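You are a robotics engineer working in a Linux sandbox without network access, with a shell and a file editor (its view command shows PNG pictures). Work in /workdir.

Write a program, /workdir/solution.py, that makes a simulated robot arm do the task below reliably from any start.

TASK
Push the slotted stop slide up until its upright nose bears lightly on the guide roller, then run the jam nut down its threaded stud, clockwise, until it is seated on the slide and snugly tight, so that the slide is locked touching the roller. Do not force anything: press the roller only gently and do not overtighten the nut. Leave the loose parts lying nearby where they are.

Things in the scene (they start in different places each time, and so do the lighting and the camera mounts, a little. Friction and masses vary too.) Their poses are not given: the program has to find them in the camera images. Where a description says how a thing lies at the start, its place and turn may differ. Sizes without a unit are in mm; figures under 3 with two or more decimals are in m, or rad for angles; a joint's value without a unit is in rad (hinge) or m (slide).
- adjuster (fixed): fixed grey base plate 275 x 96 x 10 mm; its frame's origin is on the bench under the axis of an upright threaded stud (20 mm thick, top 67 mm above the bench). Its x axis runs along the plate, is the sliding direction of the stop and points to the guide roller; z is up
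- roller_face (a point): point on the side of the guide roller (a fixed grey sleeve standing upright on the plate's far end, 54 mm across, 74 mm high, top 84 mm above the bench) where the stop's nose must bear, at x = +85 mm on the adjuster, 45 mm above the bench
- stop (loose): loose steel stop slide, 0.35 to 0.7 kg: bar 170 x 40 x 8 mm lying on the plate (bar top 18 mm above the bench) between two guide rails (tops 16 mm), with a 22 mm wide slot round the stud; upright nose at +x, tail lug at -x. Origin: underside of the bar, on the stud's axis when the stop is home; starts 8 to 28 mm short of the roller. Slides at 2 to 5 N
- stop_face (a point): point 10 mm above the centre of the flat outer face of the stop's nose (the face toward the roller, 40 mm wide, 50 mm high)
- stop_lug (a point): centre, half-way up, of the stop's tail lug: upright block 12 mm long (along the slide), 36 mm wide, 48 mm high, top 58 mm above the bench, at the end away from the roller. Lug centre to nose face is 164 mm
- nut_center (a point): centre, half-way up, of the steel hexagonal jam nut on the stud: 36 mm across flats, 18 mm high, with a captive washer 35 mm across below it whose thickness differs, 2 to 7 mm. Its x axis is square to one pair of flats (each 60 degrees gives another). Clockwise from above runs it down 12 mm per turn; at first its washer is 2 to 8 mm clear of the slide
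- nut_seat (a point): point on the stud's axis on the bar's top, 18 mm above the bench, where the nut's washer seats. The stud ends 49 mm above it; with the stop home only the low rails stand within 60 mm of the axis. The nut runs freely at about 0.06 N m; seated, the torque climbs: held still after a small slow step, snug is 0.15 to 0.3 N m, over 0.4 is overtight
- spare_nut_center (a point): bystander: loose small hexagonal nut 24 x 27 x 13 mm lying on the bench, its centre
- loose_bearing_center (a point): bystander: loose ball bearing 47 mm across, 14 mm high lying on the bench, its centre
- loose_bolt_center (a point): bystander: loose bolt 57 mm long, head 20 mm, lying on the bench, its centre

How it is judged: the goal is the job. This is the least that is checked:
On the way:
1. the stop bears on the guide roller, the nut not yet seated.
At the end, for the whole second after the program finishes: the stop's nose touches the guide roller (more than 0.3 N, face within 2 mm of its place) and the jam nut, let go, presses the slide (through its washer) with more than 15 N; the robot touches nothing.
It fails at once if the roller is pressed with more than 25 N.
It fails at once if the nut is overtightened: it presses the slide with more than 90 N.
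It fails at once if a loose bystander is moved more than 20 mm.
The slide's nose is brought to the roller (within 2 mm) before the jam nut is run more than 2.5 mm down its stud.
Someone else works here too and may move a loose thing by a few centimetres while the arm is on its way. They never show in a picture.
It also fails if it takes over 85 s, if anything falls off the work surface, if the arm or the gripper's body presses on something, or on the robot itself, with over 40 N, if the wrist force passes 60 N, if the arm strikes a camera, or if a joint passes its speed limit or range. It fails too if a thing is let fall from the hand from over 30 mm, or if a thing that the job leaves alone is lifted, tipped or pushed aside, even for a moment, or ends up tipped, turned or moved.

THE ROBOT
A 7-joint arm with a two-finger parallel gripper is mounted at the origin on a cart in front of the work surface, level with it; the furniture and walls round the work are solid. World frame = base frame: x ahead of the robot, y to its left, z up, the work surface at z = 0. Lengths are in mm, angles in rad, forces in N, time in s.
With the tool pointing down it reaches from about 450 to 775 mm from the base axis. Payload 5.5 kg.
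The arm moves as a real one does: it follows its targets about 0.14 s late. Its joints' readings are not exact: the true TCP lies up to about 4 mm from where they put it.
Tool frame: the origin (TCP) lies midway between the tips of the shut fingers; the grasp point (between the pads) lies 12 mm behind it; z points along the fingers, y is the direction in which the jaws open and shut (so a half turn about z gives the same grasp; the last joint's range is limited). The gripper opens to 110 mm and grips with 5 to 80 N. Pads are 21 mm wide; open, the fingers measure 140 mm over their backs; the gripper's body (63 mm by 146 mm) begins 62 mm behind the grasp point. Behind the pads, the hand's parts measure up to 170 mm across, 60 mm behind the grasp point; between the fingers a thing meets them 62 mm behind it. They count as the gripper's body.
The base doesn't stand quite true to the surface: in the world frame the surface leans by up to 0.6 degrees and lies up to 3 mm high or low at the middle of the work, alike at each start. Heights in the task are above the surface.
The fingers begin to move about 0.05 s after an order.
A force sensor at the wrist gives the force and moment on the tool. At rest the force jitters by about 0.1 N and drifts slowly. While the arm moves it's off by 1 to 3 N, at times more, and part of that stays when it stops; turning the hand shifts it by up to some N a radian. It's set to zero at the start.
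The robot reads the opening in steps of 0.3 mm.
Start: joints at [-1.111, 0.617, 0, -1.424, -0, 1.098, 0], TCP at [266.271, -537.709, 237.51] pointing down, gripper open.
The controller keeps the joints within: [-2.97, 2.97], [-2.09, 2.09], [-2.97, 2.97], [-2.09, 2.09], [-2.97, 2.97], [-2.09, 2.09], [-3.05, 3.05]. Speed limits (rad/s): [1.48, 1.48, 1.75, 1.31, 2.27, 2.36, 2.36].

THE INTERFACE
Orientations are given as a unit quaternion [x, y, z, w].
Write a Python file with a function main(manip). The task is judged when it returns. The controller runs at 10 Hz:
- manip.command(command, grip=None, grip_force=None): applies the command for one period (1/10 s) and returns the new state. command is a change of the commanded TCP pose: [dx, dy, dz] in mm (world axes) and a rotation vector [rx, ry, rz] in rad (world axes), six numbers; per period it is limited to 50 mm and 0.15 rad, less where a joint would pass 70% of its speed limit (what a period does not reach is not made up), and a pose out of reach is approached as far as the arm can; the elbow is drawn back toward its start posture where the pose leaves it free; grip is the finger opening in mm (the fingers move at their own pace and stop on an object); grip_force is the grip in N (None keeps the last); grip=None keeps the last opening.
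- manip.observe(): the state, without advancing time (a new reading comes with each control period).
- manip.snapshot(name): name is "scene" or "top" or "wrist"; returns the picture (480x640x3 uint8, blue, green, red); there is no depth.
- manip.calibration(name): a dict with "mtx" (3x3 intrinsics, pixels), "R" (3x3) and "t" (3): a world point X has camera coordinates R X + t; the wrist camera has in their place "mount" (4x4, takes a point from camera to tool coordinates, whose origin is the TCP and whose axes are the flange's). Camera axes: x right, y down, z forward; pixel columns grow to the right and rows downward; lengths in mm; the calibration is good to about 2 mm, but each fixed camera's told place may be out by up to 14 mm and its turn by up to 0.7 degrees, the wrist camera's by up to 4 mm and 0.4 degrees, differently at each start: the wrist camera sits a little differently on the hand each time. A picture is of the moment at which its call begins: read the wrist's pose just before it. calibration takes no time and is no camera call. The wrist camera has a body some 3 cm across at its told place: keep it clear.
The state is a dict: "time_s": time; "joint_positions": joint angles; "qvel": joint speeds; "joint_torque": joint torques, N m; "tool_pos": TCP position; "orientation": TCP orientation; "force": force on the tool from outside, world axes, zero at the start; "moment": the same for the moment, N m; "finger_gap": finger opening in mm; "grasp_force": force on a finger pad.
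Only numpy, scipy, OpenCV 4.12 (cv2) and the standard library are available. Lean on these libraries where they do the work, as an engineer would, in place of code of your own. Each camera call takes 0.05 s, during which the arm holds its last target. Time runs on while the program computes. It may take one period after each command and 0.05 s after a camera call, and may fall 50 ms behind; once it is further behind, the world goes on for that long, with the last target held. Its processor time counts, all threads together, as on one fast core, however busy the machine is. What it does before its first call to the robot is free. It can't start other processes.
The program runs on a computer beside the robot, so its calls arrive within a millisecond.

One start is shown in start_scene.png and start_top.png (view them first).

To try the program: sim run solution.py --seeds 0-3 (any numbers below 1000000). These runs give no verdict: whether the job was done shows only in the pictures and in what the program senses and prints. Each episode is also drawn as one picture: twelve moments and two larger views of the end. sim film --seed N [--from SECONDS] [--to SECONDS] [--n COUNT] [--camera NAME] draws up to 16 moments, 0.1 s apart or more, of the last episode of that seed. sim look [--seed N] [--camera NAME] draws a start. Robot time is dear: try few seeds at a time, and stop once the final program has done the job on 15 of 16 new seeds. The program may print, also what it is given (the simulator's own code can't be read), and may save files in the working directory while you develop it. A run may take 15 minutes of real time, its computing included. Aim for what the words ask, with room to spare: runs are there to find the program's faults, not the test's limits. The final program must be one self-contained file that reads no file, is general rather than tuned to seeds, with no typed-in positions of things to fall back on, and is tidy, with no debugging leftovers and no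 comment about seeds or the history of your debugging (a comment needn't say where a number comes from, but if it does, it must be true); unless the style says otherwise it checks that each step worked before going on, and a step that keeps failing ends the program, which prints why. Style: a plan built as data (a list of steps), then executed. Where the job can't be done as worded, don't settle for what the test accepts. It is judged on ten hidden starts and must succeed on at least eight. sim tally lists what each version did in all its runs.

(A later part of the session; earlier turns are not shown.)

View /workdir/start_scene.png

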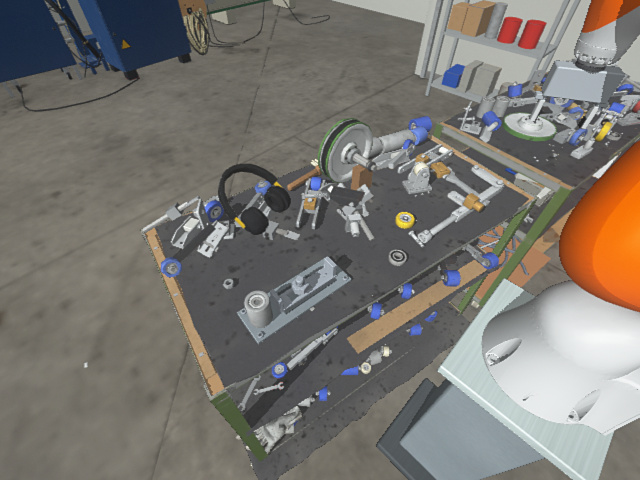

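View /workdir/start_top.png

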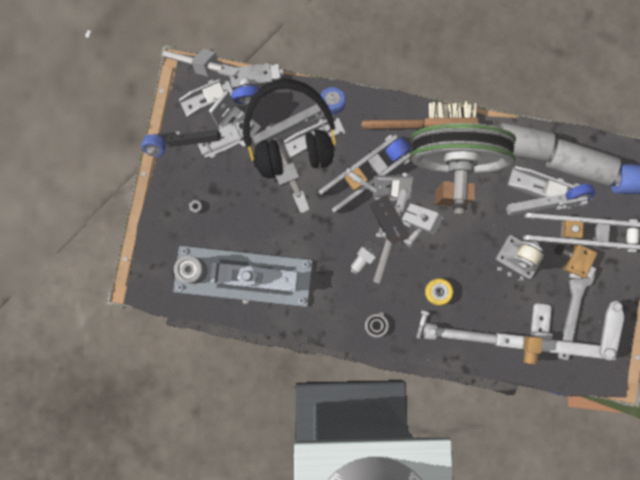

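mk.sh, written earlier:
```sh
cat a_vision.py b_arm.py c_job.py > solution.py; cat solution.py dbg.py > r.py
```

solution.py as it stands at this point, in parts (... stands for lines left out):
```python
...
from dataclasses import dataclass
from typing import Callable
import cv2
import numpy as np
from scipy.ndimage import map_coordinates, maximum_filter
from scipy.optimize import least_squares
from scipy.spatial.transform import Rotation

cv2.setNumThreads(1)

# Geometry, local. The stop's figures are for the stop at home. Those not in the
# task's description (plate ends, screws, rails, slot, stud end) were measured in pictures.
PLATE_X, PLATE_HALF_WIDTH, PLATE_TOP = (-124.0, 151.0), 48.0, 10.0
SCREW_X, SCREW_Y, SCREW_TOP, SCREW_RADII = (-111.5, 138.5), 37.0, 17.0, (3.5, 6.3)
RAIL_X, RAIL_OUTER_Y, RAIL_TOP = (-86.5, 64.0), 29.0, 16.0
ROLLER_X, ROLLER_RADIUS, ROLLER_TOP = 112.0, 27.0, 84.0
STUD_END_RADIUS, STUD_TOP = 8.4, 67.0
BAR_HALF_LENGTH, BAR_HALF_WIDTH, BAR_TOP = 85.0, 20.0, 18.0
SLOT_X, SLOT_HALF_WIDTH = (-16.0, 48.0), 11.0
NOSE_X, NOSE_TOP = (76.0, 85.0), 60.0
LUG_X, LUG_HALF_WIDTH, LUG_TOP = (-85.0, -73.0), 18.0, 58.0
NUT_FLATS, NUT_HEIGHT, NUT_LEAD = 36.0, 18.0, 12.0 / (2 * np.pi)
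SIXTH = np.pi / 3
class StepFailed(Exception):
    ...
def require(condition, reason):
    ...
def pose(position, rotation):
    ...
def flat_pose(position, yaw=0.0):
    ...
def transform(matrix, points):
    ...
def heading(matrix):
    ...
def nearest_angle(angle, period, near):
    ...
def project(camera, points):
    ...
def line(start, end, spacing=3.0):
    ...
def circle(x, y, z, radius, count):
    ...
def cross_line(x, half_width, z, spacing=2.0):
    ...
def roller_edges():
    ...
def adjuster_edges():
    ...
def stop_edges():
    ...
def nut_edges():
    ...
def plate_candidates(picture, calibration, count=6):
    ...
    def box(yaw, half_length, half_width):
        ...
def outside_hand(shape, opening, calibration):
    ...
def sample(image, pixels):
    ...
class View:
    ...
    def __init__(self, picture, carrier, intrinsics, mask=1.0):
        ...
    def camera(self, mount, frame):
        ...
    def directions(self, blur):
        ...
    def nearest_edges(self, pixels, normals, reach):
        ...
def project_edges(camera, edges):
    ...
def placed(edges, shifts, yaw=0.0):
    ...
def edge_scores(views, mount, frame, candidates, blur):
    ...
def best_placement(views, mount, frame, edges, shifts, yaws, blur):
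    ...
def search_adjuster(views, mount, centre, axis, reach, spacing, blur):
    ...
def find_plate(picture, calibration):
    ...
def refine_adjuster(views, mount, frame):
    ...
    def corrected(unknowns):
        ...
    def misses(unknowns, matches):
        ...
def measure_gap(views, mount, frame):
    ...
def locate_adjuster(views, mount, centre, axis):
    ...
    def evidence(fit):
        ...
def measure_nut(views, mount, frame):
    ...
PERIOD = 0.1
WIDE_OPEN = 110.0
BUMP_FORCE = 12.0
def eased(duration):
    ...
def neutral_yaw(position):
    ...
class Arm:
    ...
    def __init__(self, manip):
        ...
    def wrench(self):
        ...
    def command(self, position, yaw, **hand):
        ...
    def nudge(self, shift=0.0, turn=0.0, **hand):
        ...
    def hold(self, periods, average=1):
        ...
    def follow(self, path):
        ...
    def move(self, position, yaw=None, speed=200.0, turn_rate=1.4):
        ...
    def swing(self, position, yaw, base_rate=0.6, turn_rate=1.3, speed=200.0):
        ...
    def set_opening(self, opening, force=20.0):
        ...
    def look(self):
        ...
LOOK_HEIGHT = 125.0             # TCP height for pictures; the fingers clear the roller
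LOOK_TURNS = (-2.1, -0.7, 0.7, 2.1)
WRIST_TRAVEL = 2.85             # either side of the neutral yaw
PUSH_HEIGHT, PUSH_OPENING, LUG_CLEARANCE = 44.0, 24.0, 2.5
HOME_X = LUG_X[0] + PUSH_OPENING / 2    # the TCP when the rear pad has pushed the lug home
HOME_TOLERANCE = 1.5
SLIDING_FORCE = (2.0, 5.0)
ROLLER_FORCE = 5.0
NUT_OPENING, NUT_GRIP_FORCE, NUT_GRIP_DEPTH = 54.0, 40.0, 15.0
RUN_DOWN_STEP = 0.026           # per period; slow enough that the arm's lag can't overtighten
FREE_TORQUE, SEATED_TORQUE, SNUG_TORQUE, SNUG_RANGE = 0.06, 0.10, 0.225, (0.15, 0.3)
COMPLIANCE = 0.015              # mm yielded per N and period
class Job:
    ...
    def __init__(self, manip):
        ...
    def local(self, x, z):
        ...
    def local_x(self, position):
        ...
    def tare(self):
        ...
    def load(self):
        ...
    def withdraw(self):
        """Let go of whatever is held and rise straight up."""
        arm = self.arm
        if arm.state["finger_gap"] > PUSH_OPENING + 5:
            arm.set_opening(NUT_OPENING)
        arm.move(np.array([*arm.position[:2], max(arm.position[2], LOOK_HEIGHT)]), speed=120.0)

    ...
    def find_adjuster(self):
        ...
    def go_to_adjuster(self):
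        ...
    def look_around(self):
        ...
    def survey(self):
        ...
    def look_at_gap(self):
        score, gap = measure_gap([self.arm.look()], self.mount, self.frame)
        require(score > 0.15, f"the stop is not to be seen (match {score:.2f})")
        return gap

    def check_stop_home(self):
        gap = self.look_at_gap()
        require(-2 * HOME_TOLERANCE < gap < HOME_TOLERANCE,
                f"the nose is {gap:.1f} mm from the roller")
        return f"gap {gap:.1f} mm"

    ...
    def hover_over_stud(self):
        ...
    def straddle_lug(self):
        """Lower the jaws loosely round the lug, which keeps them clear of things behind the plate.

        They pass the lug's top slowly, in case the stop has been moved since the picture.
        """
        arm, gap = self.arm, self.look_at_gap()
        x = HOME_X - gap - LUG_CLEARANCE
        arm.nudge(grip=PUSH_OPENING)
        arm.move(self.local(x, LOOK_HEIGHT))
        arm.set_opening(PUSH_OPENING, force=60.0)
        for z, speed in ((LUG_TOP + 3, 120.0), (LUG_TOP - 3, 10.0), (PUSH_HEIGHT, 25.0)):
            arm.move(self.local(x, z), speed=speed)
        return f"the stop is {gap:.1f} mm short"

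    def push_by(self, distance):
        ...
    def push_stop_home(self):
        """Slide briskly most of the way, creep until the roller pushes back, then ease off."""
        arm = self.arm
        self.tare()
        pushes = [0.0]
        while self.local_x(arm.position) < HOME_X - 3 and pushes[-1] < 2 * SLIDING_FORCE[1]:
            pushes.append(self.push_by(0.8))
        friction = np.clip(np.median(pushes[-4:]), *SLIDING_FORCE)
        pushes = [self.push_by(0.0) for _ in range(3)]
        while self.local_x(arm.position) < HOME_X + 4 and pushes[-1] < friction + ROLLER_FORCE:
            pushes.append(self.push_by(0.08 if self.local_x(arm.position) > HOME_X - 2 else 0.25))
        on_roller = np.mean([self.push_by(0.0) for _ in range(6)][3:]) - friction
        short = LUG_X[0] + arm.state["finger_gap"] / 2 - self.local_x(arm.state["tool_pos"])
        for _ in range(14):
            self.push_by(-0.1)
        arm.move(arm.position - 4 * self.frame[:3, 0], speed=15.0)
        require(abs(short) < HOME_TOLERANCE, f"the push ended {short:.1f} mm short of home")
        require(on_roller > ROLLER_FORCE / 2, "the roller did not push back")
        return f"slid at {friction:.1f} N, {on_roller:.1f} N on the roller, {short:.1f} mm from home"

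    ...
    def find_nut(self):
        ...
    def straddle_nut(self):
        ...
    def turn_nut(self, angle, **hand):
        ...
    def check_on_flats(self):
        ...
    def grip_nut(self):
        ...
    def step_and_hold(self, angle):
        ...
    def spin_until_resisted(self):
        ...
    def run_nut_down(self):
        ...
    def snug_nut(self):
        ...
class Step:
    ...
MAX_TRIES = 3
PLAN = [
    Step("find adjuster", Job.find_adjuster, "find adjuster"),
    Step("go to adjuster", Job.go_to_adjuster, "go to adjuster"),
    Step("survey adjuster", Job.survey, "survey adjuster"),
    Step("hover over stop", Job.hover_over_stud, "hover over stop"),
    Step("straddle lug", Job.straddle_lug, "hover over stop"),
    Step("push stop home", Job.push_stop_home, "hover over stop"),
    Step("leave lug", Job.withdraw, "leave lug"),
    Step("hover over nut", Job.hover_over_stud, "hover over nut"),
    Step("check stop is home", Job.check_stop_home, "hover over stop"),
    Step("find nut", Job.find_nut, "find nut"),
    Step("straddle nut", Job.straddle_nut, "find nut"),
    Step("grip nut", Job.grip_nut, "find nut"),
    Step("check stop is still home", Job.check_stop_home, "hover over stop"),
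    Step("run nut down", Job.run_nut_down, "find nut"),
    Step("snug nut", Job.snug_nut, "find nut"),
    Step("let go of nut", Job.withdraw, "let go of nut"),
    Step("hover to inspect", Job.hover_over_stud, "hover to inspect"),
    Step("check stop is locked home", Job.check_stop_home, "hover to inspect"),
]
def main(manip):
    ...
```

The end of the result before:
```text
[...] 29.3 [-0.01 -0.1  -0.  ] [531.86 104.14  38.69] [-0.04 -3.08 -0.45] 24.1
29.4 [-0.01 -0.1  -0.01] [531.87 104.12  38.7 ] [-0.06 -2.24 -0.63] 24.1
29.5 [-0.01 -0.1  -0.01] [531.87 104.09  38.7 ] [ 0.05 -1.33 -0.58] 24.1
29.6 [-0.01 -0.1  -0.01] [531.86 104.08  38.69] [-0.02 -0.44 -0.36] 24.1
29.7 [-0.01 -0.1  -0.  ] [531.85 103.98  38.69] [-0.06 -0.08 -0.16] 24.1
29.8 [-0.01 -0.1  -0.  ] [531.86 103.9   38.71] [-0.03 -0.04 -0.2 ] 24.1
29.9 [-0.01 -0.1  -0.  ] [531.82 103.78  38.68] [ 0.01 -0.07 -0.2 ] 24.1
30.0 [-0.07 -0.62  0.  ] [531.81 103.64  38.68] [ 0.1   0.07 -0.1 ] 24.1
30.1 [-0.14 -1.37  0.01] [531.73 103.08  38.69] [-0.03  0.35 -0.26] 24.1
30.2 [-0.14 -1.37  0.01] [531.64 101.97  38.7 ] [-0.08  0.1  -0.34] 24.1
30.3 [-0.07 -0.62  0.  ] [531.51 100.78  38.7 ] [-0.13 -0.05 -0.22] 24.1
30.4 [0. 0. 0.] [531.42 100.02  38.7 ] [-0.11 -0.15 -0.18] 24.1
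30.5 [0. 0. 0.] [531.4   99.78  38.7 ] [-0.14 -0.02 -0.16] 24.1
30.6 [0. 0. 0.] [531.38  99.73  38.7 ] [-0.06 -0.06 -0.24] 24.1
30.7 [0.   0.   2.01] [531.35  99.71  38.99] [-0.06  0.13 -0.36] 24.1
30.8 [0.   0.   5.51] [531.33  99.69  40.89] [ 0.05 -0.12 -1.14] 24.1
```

```bash
cd /workdir; python3 - <<'E'
s=open('c_job.py').read()
s=s.replace("        return gap\n","        return gap, score\n").replace("        gap = self.look_at_gap()","        gap, score = self.look_at_gap()").replace('f"gap {gap:.1f} mm"','f"gap {gap:.1f} mm, match {score:.2f}"').replace("        arm, gap = self.arm, self.look_at_gap()","        arm = self.arm\n        gap, _ = self.look_at_gap()")
open('c_job.py','w').write(s)
s=open('a_vision.py').read()
s=s.replace("(plate ends, screws, rails, slot, stud end) were measured in pictures.","(plate ends, screws, rails, slot, nose thickness, stud end) were\n# measured in pictures.")
open('a_vision.py','w').write(s)
E
sh mk.sh; sed -n '/- the job/,/- the plan/p' solution.py; sim run solution.py --seeds 200-203 | grep -v ': done'
```

```text
# ---------------------------------------------------------------- the job

LOOK_HEIGHT = 125.0             # TCP height for pictures; the fingers clear the roller
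LOOK_TURNS = (-2.1, -0.7, 0.7, 2.1)
WRIST_TRAVEL = 2.85             # either side of the neutral yaw
PUSH_HEIGHT, PUSH_OPENING, LUG_CLEARANCE = 44.0, 24.0, 2.5
HOME_X = LUG_X[0] + PUSH_OPENING / 2    # the TCP when the rear pad has pushed the lug home
HOME_TOLERANCE = 1.5
SLIDING_FORCE = (2.0, 5.0)
ROLLER_FORCE = 5.0
NUT_OPENING, NUT_GRIP_FORCE, NUT_GRIP_DEPTH = 54.0, 40.0, 15.0
RUN_DOWN_STEP = 0.026           # per period; slow enough that the arm's lag can't overtighten
FREE_TORQUE, SEATED_TORQUE, SNUG_TORQUE, SNUG_RANGE = 0.06, 0.10, 0.225, (0.15, 0.3)
COMPLIANCE = 0.015              # mm yielded per N and period


class Job:
    """The steps of the plan, and what they have found out so far."""

    def __init__(self, manip):
        self.manip, self.arm = manip, Arm(manip)
        self.plate_centre = self.plate_axis = None
        self.frame = self.mount = None
        self.nut_views, self.nut_top, self.nut_yaw = [], None, None
        self.unloaded = np.zeros(6)

    def local(self, x, z):
        return transform(self.frame, [x, 0.0, z])

    def local_x(self, position):
        return (position - self.frame[:3, 3]) @ self.frame[:3, 0]

    def tare(self):
        self.unloaded = self.arm.hold(7, average=6)

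    @property
    def load(self):
        return self.arm.wrench - self.unloaded

    def withdraw(self):
        """Let go of whatever is held and rise straight up."""
        arm = self.arm
        if arm.state["finger_gap"] > PUSH_OPENING + 5:
            arm.set_opening(NUT_OPENING)
        arm.move(np.array([*arm.position[:2], max(arm.position[2], LOOK_HEIGHT)]), speed=120.0)

    # Finding things

    def find_adjuster(self):
        score, self.plate_centre, self.plate_axis = find_plate(self.manip.snapshot("top"),
                                                               self.manip.calibration("top"))
        require(score > 0.45, f"no plate in the top picture (match {score:.2f})")
        return f"match {score:.2f}"

    def go_to_adjuster(self):
        self.arm.swing(np.array([*self.plate_centre, self.arm.position[2]]),
                       neutral_yaw(self.plate_centre) + LOOK_TURNS[0])

    def look_around(self):
        self.arm.set_opening(WIDE_OPEN)
        views = []
        for turn in LOOK_TURNS:
            self.arm.move(np.array([*self.plate_centre, LOOK_HEIGHT]),
                          neutral_yaw(self.plate_centre) + turn)
            views.append(self.arm.look())
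        return views

    def survey(self):
        views, mount = self.look_around(), self.manip.calibration("wrist")["mount"]
        self.frame, self.mount, agreeing = locate_adjuster(views, mount, self.plate_centre,
                                                           self.plate_axis)
        self.plate_centre, self.nut_views = self.local(np.mean(PLATE_X), 0)[:2], views
        require(agreeing > 0.33, f"the adjuster does not fit the pictures (match {agreeing:.2f})")
        return f"stud at {self.frame[:3, 3].round(1).tolist()}, match {agreeing:.2f}"

    def look_at_gap(self):
        score, gap = measure_gap([self.arm.look()], self.mount, self.frame)
        require(score > 0.15, f"the stop is not to be seen (match {score:.2f})")
        return gap, score

    def check_stop_home(self):
        gap, score = self.look_at_gap()
        require(-2 * HOME_TOLERANCE < gap < HOME_TOLERANCE,
                f"the nose is {gap:.1f} mm from the roller")
        return f"gap {gap:.1f} mm, match {score:.2f}"

    # The stop

    def hover_over_stud(self):
        """Stand over the stud with the jaws along the slide, which shows the stop side on."""
        above = self.local(0, LOOK_HEIGHT)
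        self.arm.nudge(grip=WIDE_OPEN)
        self.arm.move(above, nearest_angle(heading(self.frame) + np.pi / 2, np.pi,
                                           neutral_yaw(above) + 1.1))
        self.arm.set_opening(WIDE_OPEN)

    def straddle_lug(self):
        """Lower the jaws loosely round the lug, which keeps them clear of things behind the plate.

        They pass the lug's top slowly, in case the stop has been moved since the picture.
        """
        arm = self.arm
        gap, _ = self.look_at_gap()
        x = HOME_X - gap - LUG_CLEARANCE
        arm.nudge(grip=PUSH_OPENING)
        arm.move(self.local(x, LOOK_HEIGHT))
        arm.set_opening(PUSH_OPENING, force=60.0)
        for z, speed in ((LUG_TOP + 3, 120.0), (LUG_TOP - 3, 10.0), (PUSH_HEIGHT, 25.0)):
            arm.move(self.local(x, z), speed=speed)
        return f"the stop is {gap:.1f} mm short"

    def push_by(self, distance):
        """Advance one period and return the push, yielding up and down so the stop can't wedge."""
        forward = self.frame[:3, 0]
        self.arm.nudge(distance * forward + [0, 0, np.clip(COMPLIANCE * self.load[2], -0.2, 0.2)])
        return -self.load[:3] @ forward

    def push_stop_home(self):
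        """Slide briskly most of the way, creep until the roller pushes back, then ease off."""
        arm = self.arm
        self.tare()
        pushes = [0.0]
        while self.local_x(arm.position) < HOME_X - 3 and pushes[-1] < 2 * SLIDING_FORCE[1]:
            pushes.append(self.push_by(0.8))
        friction = np.clip(np.median(pushes[-4:]), *SLIDING_FORCE)
        pushes = [self.push_by(0.0) for _ in range(3)]
        while self.local_x(arm.position) < HOME_X + 4 and pushes[-1] < friction + ROLLER_FORCE:
            pushes.append(self.push_by(0.08 if self.local_x(arm.position) > HOME_X - 2 else 0.25))
        on_roller = np.mean([self.push_by(0.0) for _ in range(6)][3:]) - friction
        short = LUG_X[0] + arm.state["finger_gap"] / 2 - self.local_x(arm.state["tool_pos"])
        for _ in range(14):
            self.push_by(-0.1)
        arm.move(arm.position - 4 * self.frame[:3, 0], speed=15.0)
        require(abs(short) < HOME_TOLERANCE, f"the push ended {short:.1f} mm short of home")
        require(on_roller > ROLLER_FORCE / 2, "the roller did not push back")
        return f"slid at {friction:.1f} N, {on_roller:.1f} N on the roller, {short:.1f} mm from home"

    # The nut

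    def find_nut(self):
        views, self.nut_views = self.nut_views or self.look_around(), []
        score, self.nut_top, self.nut_yaw = measure_nut(views, self.mount, self.frame)
        require(score > 0.2, f"the nut is not to be seen (match {score:.2f})")
        return f"top {self.nut_top:.1f} mm up, match {score:.2f}"

    def straddle_nut(self):
        """Lower the open jaws round two flats, with the wrist wound back for the whole run down."""
        arm, above = self.arm, self.local(0, LOOK_HEIGHT)
        wound_back = neutral_yaw(above) + WRIST_TRAVEL - SIXTH / 2
        arm.nudge(grip=NUT_OPENING)
        arm.move(above, nearest_angle(heading(self.frame) + self.nut_yaw + np.pi / 2, SIXTH,
                                      wound_back))
        arm.set_opening(NUT_OPENING)
        arm.move(self.local(0, self.nut_top + 4), speed=100.0)
        arm.move(self.local(0, self.nut_top - NUT_GRIP_DEPTH), speed=25.0)

    def turn_nut(self, angle, **hand):
        """Turn clockwise for one period, following the thread and yielding to the stud.

        Returns the torque.
        """
        force = self.load[:3]
        require(np.linalg.norm(force) < 25.0, "the hand binds on the nut")
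        give = np.clip(COMPLIANCE * (force - np.clip(force, -1.5, 1.5)), -0.3, 0.3)
        self.arm.nudge(give - [0, 0, NUT_LEAD * angle], -angle, **hand)
        return self.load[5]

    def check_on_flats(self):
        opening = self.arm.state["finger_gap"]
        require(abs(opening - NUT_FLATS) < 1.2, f"the jaws are {opening:.1f} mm apart, off the flats")

    def grip_nut(self):
        self.arm.set_opening(NUT_FLATS + 8)
        self.tare()
        for opening in np.linspace(NUT_FLATS + 6, NUT_FLATS - 10, 10):
            self.turn_nut(0.0, grip=opening, grip_force=10.0)
        for _ in range(3):
            self.turn_nut(0.0, grip_force=NUT_GRIP_FORCE)
        self.check_on_flats()

    def step_and_hold(self, angle):
        """Turn slowly, then stand still; returns the torque held and the highest on the way."""
        torques = [self.turn_nut(part) for part in [angle / 2] * 2 + [0.0] * 6]
        return np.mean(torques[-4:]), max(torques)

    def spin_until_resisted(self):
        """Turn, gathering speed, until the torque climbs.

        The sensor's zero wanders as the hand turns, so it is trimmed against the free-running torque.
        """
        arm, torques, step = self.arm, [], RUN_DOWN_STEP / 10
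        while not torques or torques[-1] < SEATED_TORQUE:
            torques.append(self.turn_nut(step))
            step = min(RUN_DOWN_STEP, step + RUN_DOWN_STEP / 10)
            if len(torques) > 12:
                self.unloaded[5] += 0.05 * (torques[-6] - FREE_TORQUE)
            self.check_on_flats()
            require(arm.yaw > neutral_yaw(arm.position) - WRIST_TRAVEL,
                    "the wrist ran out of travel before the nut seated")

    def run_nut_down(self):
        start = self.arm.yaw
        for _ in range(6):
            self.spin_until_resisted()
            held, _ = self.step_and_hold(0.004)
            if held > SEATED_TORQUE:
                return f"seated after {NUT_LEAD * (start - self.arm.yaw):.1f} mm"
        raise StepFailed("the nut keeps catching without seating")

    def snug_nut(self):
        """Tighten in small slow steps, reading the torque with the hand held still after each."""
        step = 0.002
        for _ in range(10):
            held, peak = self.step_and_hold(step)
            self.check_on_flats()
            if held > SNUG_RANGE[1]:
                step = -0.08    # too tight: slacken and come up again
            elif step < 0 or (held < SNUG_TORQUE - 0.015 and peak < SNUG_RANGE[1]):
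                step = np.clip((SNUG_TORQUE - held) / 3, 0.006, 0.025)
            else:
                break
        require(SNUG_RANGE[0] < held < SNUG_RANGE[1], f"the nut holds {held:.2f} N m, not snug")
        return f"{held:.3f} N m"


# ---------------------------------------------------------------- the plan
seed 200: ran (60.79 s, 1.64 s of it while the program computed)
  peaks (forces smoothed over 0.04 s; joint_speed as a share of its limit): {'wrist_N': 11.28, 'joint_speed': 0.51}
  printed:
    find adjuster: match 0.78
    survey adjuster: stud at [465.0, 227.9, -3.5], match 0.49
    straddle lug: the stop is 16.8 mm short
    push stop home: slid at 5.0 N, 6.3 N on the roller, 0.1 mm from home
    check stop is home: gap -0.2 mm, match 0.76
    find nut: top 46.5 mm up, match 0.65
    check stop is still home: gap -0.4 mm, match 0.44
    run nut down: seated after 6.2 mm
    snug nut: 0.213 N m
    check stop is locked home: gap 0.2 mm, match 0.79
    The stop is at the roller and the nut is snug.
seed 201: ran (53.39 s, 1.74 s of it while the program computed)
  peaks (forces smoothed over 0.04 s; joint_speed as a share of its limit): {'wrist_N': 9.14, 'joint_speed': 0.53}
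  printed:
    find adjuster: match 0.77
    survey adjuster: stud at [497.8, 243.6, -4.4], match 0.51
    straddle lug: the stop is 14.2 mm short
    push stop home: slid at 3.0 N, 6.2 N on the roller, -0.4 mm from home
    check stop is home: gap -0.4 mm, match 0.74
    find nut: top 46.0 mm up, match 0.65
    check stop is still home: gap -1.2 mm, match 0.42
    run nut down: seated after 2.3 mm
    snug nut: 0.232 N m
    check stop is locked home: gap -0.4 mm, match 0.73
    The stop is at the roller and the nut is snug.
seed 202: ran (63.97 s, 1.82 s of it while the program computed)
  peaks (forces smoothed over 0.04 s; joint_speed as a share of its limit): {'wrist_N': 10.85, 'joint_speed': 0.52}
  printed:
    find adjuster: match 0.78
    survey adjuster: stud at [506.8, 207.6, -4.0], match 0.55
    straddle lug: the stop is 7.6 mm short
    push stop home: slid at 4.4 N, 6.6 N on the roller, -0.4 mm from home
    check stop is home: gap -0.4 mm, match 0.72
    find nut: top 45.5 mm up, match 0.63
    check stop is still home: gap -0.6 mm, match 0.40
    run nut down: seated after 6.1 mm
    snug nut: 0.227 N m
    check stop is locked home: gap -0.4 mm, match 0.72
    The stop is at the roller and the nut is snug.
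seed 203: ran (60.58 s, 2.23 s of it while the program computed)
  peaks (forces smoothed over 0.04 s; joint_speed as a share of its limit): {'wrist_N': 10.56, 'joint_speed': 0.53}
  printed:
    find adjuster: match 0.67
    survey adjuster: stud at [503.5, 302.8, -5.9], match 0.52
    straddle lug: the stop is 27.6 mm short
    push stop home: slid at 4.7 N, 6.0 N on the roller, -0.5 mm from home
    check stop is home: gap -0.4 mm, match 0.78
    find nut: top 45.5 mm up, match 0.65
    check stop is still home: gap -0.8 mm, match 0.44
    run nut down: seated after 4.7 mm
    snug nut: 0.239 N m
    check stop is locked home: gap -0.4 mm, match 0.79
    The stop is at the roller and the nut is snug.
seed 200 drawn, picture: /workdir/pics/film_28_200.png
seed 201 drawn, picture: /workdir/pics/film_28_201.png
seed 202 drawn, picture: /workdir/pics/film_28_202.png
seed 203 drawn, picture: /workdir/pics/film_28_203.png
4 run
```

```bash
cd /workdir; for r in 204-207 208-211 212-215; do sim run solution.py --seeds $r > o.txt; grep -v ': done\|find adj\|find nut:\|stop is home:' o.txt; grep -q 'failed\|stopped' o.txt && break; done; sim tally
```

```text
seed 204: ran (62.06 s, 1.51 s of it while the program computed)
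  peaks (forces smoothed over 0.04 s; joint_speed as a share of its limit): {'wrist_N': 10.6, 'joint_speed': 0.52}
  printed:
    survey adjuster: stud at [464.2, 178.3, -3.9], match 0.56
    straddle lug: the stop is 18.2 mm short
    push stop home: slid at 4.3 N, 6.5 N on the roller, -0.3 mm from home
    check stop is still home: gap -0.6 mm, match 0.52
    run nut down: seated after 5.4 mm
    snug nut: 0.237 N m
    check stop is locked home: gap -0.2 mm, match 0.78
    The stop is at the roller and the nut is snug.
seed 205: ran (55.34 s, 1.69 s of it while the program computed)
  peaks (forces smoothed over 0.04 s; joint_speed as a share of its limit): {'wrist_N': 8.49, 'joint_speed': 0.53}
  printed:
    survey adjuster: stud at [549.0, 305.7, 0.1], match 0.50
    straddle lug: the stop is 19.4 mm short
    push stop home: slid at 3.1 N, 5.6 N on the roller, -0.5 mm from home
    check stop is still home: gap -0.4 mm, match 0.52
    run nut down: seated after 2.8 mm
    snug nut: 0.224 N m
    check stop is locked home: gap -0.4 mm, match 0.81
    The stop is at the roller and the nut is snug.
seed 206: ran (53.73 s, 1.57 s of it while the program computed)
  peaks (forces smoothed over 0.04 s; joint_speed as a share of its limit): {'wrist_N': 9.37, 'joint_speed': 0.51}
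  printed:
    survey adjuster: stud at [554.0, 257.4, -3.4], match 0.55
    straddle lug: the stop is 10.0 mm short
    push stop home: slid at 3.1 N, 6.3 N on the roller, -0.3 mm from home
    check stop is still home: gap -1.0 mm, match 0.41
    run nut down: seated after 3.0 mm
    snug nut: 0.212 N m
    check stop is locked home: gap -0.2 mm, match 0.67
    The stop is at the roller and the nut is snug.
seed 207: ran (52.28 s, 1.83 s of it while the program computed)
  peaks (forces smoothed over 0.04 s; joint_speed as a share of its limit): {'wrist_N': 9.32, 'joint_speed': 0.5}
  printed:
    survey adjuster: stud at [477.1, 209.1, -1.8], match 0.54
    straddle lug: the stop is 11.6 mm short
    push stop home: slid at 3.3 N, 5.9 N on the roller, -0.4 mm from home
    check stop is still home: gap -0.8 mm, match 0.51
    run nut down: seated after 2.3 mm
    snug nut: 0.222 N m
    check stop is locked home: gap -0.4 mm, match 0.74
    The stop is at the roller and the nut is snug.
seed 204 drawn, picture: /workdir/pics/film_32_204.png
seed 205 drawn, picture: /workdir/pics/film_32_205.png
seed 206 drawn, picture: /workdir/pics/film_32_206.png
seed 207 drawn, picture: /workdir/pics/film_32_207.png
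4 run
seed 208: ran (59.98 s, 1.93 s of it while the program computed)
  peaks (forces smoothed over 0.04 s; joint_speed as a share of its limit): {'wrist_N': 9.8, 'joint_speed': 0.53}
  printed:
    survey adjuster: stud at [542.7, 209.7, -0.5], match 0.51
    straddle lug: the stop is 8.0 mm short
    push stop home: slid at 4.4 N, 5.6 N on the roller, -0.3 mm from home
    check stop is still home: gap -0.6 mm, match 0.37
    run nut down: seated after 5.7 mm
    snug nut: 0.222 N m
    check stop is locked home: gap -0.2 mm, match 0.68
    The stop is at the roller and the nut is snug.
seed 209: ran (57.94 s, 2.89 s of it while the program computed)
  peaks (forces smoothed over 0.04 s; joint_speed as a share of its limit): {'wrist_N': 9.7, 'joint_speed': 0.51}
  printed:
    survey adjuster: stud at [456.0, 181.5, -0.8], match 0.54
    straddle lug: the stop is 11.6 mm short
    push stop home: slid at 4.0 N, 5.8 N on the roller, -0.1 mm from home
    check stop is still home: gap -0.4 mm, match 0.48
    run nut down: seated after 4.4 mm
    snug nut: 0.220 N m
    check stop is locked home: gap -0.2 mm, match 0.74
    The stop is at the roller and the nut is snug.
seed 210: ran (56.64 s, 2.09 s of it while the program computed)
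  peaks (forces smoothed over 0.04 s; joint_speed as a share of its limit): {'wrist_N': 11.37, 'joint_speed': 0.52}
  printed:
    survey adjuster: stud at [483.0, 216.9, -2.0], match 0.54
    straddle lug: the stop is 11.6 mm short
    push stop home: slid at 5.0 N, 6.4 N on the roller, 0.0 mm from home
    check stop is still home: gap -0.4 mm, match 0.44
    run nut down: seated after 3.1 mm
    snug nut: 0.236 N m
    check stop is locked home: gap -0.2 mm, match 0.75
    The stop is at the roller and the nut is snug.
seed 211: ran (63.53 s, 2.18 s of it while the program computed)
  peaks (forces smoothed over 0.04 s; joint_speed as a share of its limit): {'wrist_N': 9.87, 'joint_speed': 0.53}
  printed:
    survey adjuster: stud at [548.1, 190.3, -2.1], match 0.55
    straddle lug: the stop is 21.2 mm short
    push stop home: slid at 3.1 N, 7.0 N on the roller, -0.4 mm from home
    check stop is still home: gap -0.6 mm, match 0.38
    run nut down: seated after 4.8 mm
    snug nut: 0.231 N m
    check stop is locked home: gap -0.2 mm, match 0.75
    The stop is at the roller and the nut is snug.
seed 208 drawn, picture: /workdir/pics/film_36_208.png
seed 209 drawn, picture: /workdir/pics/film_36_209.png
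seed 210 drawn, picture: /workdir/pics/film_36_210.png
seed 211 drawn, picture: /workdir/pics/film_36_211.png
4 run
seed 212: ran (60.98 s, 1.93 s of it while the program computed)
  peaks (forces smoothed over 0.04 s; joint_speed as a share of its limit): {'wrist_N': 10.06, 'joint_speed': 0.53}
  printed:
    survey adjuster: stud at [529.4, 218.2, -1.6], match 0.48
    straddle lug: the stop is 24.4 mm short
    push stop home: slid at 3.0 N, 7.0 N on the roller, -0.2 mm from home
    check stop is still home: gap -0.8 mm, match 0.29
    run nut down: seated after 4.2 mm
    snug nut: 0.259 N m
    check stop is locked home: gap -0.4 mm, match 0.59
    The stop is at the roller and the nut is snug.
seed 213: ran (67.42 s, 2.27 s of it while the program computed)
  peaks (forces smoothed over 0.04 s; joint_speed as a share of its limit): {'wrist_N': 9.18, 'joint_speed': 0.53}
  printed:
    survey adjuster: stud at [479.3, 195.3, -1.7], match 0.51
    straddle lug: the stop is 19.8 mm short
    push stop home: slid at 3.2 N, 5.8 N on the roller, -0.4 mm from home
    check stop is still home: gap -0.8 mm, match 0.39
    run nut down: seated after 7.5 mm
    snug nut: 0.228 N m
    check stop is locked home: gap -0.4 mm, match 0.73
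    The stop is at the roller and the nut is snug.
seed 214: ran (59.42 s, 1.77 s of it while the program computed)
  peaks (forces smoothed over 0.04 s; joint_speed as a share of its limit): {'wrist_N': 10.08, 'joint_speed': 0.51}
  printed:
    survey adjuster: stud at [484.1, 191.5, -3.0], match 0.50
    straddle lug: the stop is 18.8 mm short
    push stop home: slid at 4.0 N, 5.9 N on the roller, 0.3 mm from home
    check stop is still home: gap -0.2 mm, match 0.48
    run nut down: seated after 4.1 mm
    snug nut: 0.216 N m
    check stop is locked home: gap 0.0 mm, match 0.74
    The stop is at the roller and the nut is snug.
seed 215: ran (57.19 s, 2.14 s of it while the program computed)
  peaks (forces smoothed over 0.04 s; joint_speed as a share of its limit): {'wrist_N': 9.75, 'joint_speed': 0.52}
  printed:
    survey adjuster: stud at [497.9, 213.5, -4.1], match 0.53
    straddle lug: the stop is 8.6 mm short
    push stop home: slid at 3.5 N, 6.4 N on the roller, -0.4 mm from home
    check stop is still home: gap -1.2 mm, match 0.42
    run nut down: seated after 4.6 mm
    snug nut: 0.213 N m
    check stop is locked home: gap -0.4 mm, match 0.78
    The stop is at the roller and the nut is snug.
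seed 212 drawn, picture: /workdir/pics/film_40_212.png
seed 213 drawn, picture: /workdir/pics/film_40_213.png
seed 214 drawn, picture: /workdir/pics/film_40_214.png
seed 215 drawn, picture: /workdir/pics/film_40_215.png
4 run
version 1, p0.py: 2 runs, on seeds 0-1; peak wrist force 0 N, highest fall 0 mm, largest shift of a thing to be left alone 0 mm
version 2, r.py: 3 runs, on seeds 0-2; peak wrist force 1 N, highest fall 0 mm, largest shift of a thing to be left alone 0 mm
version 3, r.py: 1 runs, on seeds 0; peak wrist force 18 N, highest fall 0 mm, largest shift of a thing to be left alone 0 mm
version 4, r.py: 1 runs, on seeds 1; peak wrist force 12 N, highest fall 0 mm, largest shift of a thing to be left alone 0 mm
version 5, r.py: 1 runs, on seeds 1; peak wrist force 3 N, highest fall 0 mm, largest shift of a thing to be left alone 0 mm
version 6, r.py: 4 runs, on seeds 2-5; peak wrist force 10 N, highest fall 0 mm, largest shift of a thing to be left alone 0 mm
version 7, solution.py: 6 runs, on seeds 20-25; peak wrist force 11 N, highest fall 0 mm, largest shift of a thing to be left alone 0 mm
version 8, r1.py: 1 runs, on seeds 21; peak wrist force 9 N, highest fall 0 mm, largest shift of a thing to be left alone 0 mm
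version 9, solution.py: 4 runs, on seeds 100-103; peak wrist force 32 N, highest fall 0 mm, largest shift of a thing to be left alone 0 mm
version 10, r.py: 1 runs, on seeds 102; peak wrist force 10 N, highest fall 0 mm, largest shift of a thing to be left alone 0 mm
version 11, solution.py as it stands: 16 runs, on seeds 200-215; peak wrist force 11 N, highest fall 0 mm, largest shift of a thing to be left alone 0 mm
```

View /workdir/pics/film_40_213.png

```bash
cd /workdir; grep -n -i 'seed\|pickle\|open(\|debug' solution.py; wc -l solution.py; mkdir -p dev; mv a_vision.py b_arm.py c_job.py dbg.py an.py lib0.py p?.py t?.py r.py r1.py mk.sh m.png f?.png o.txt d L dev/; ls
```

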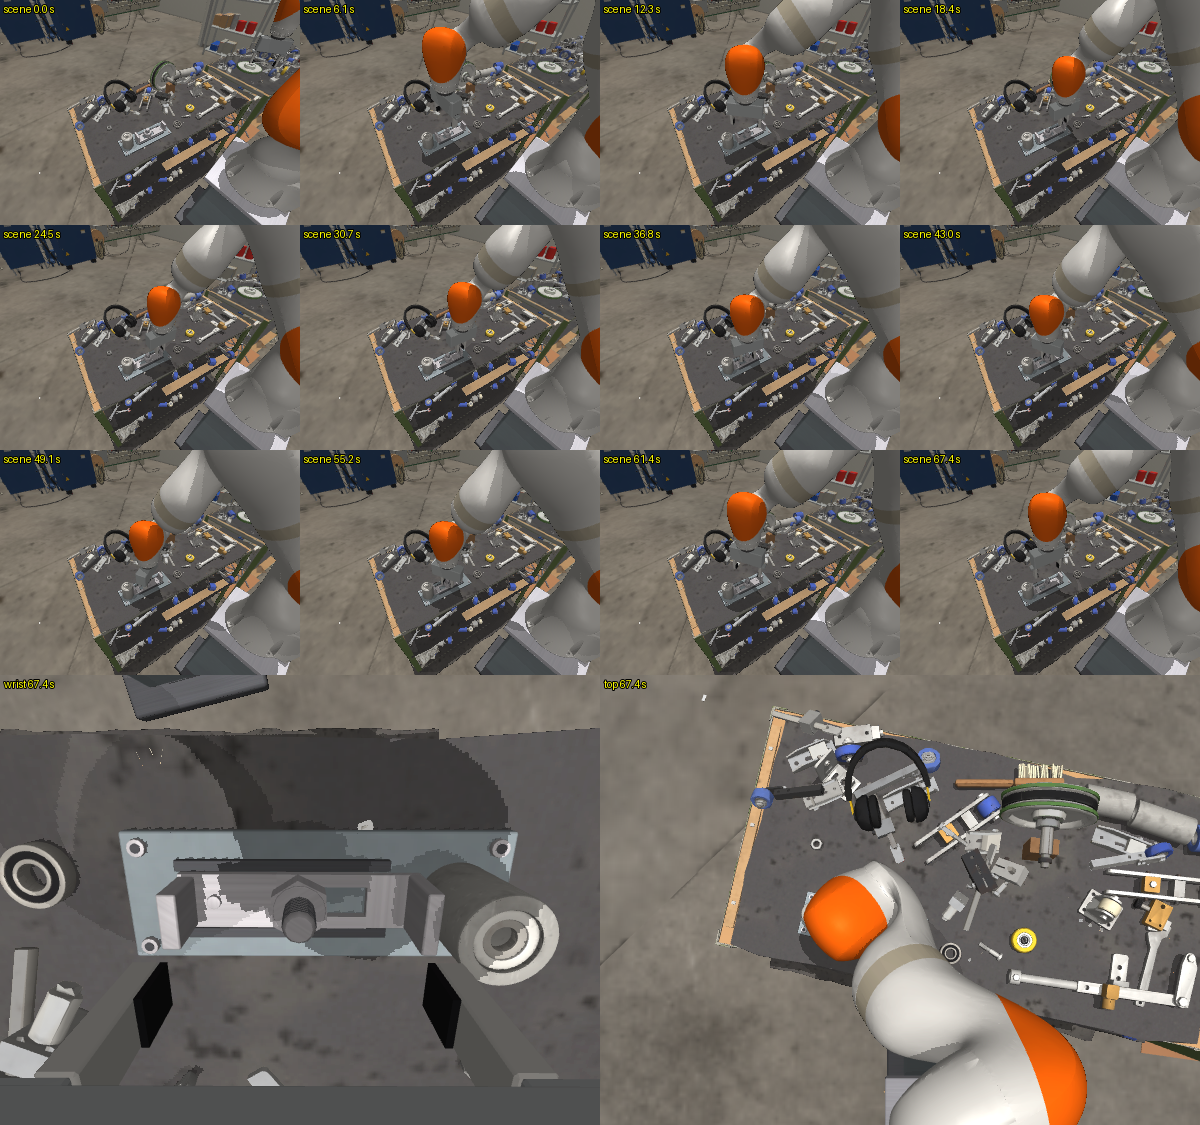

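```text
692 solution.py
dev
pics
solution.py
start_scene.png
start_top.png
```

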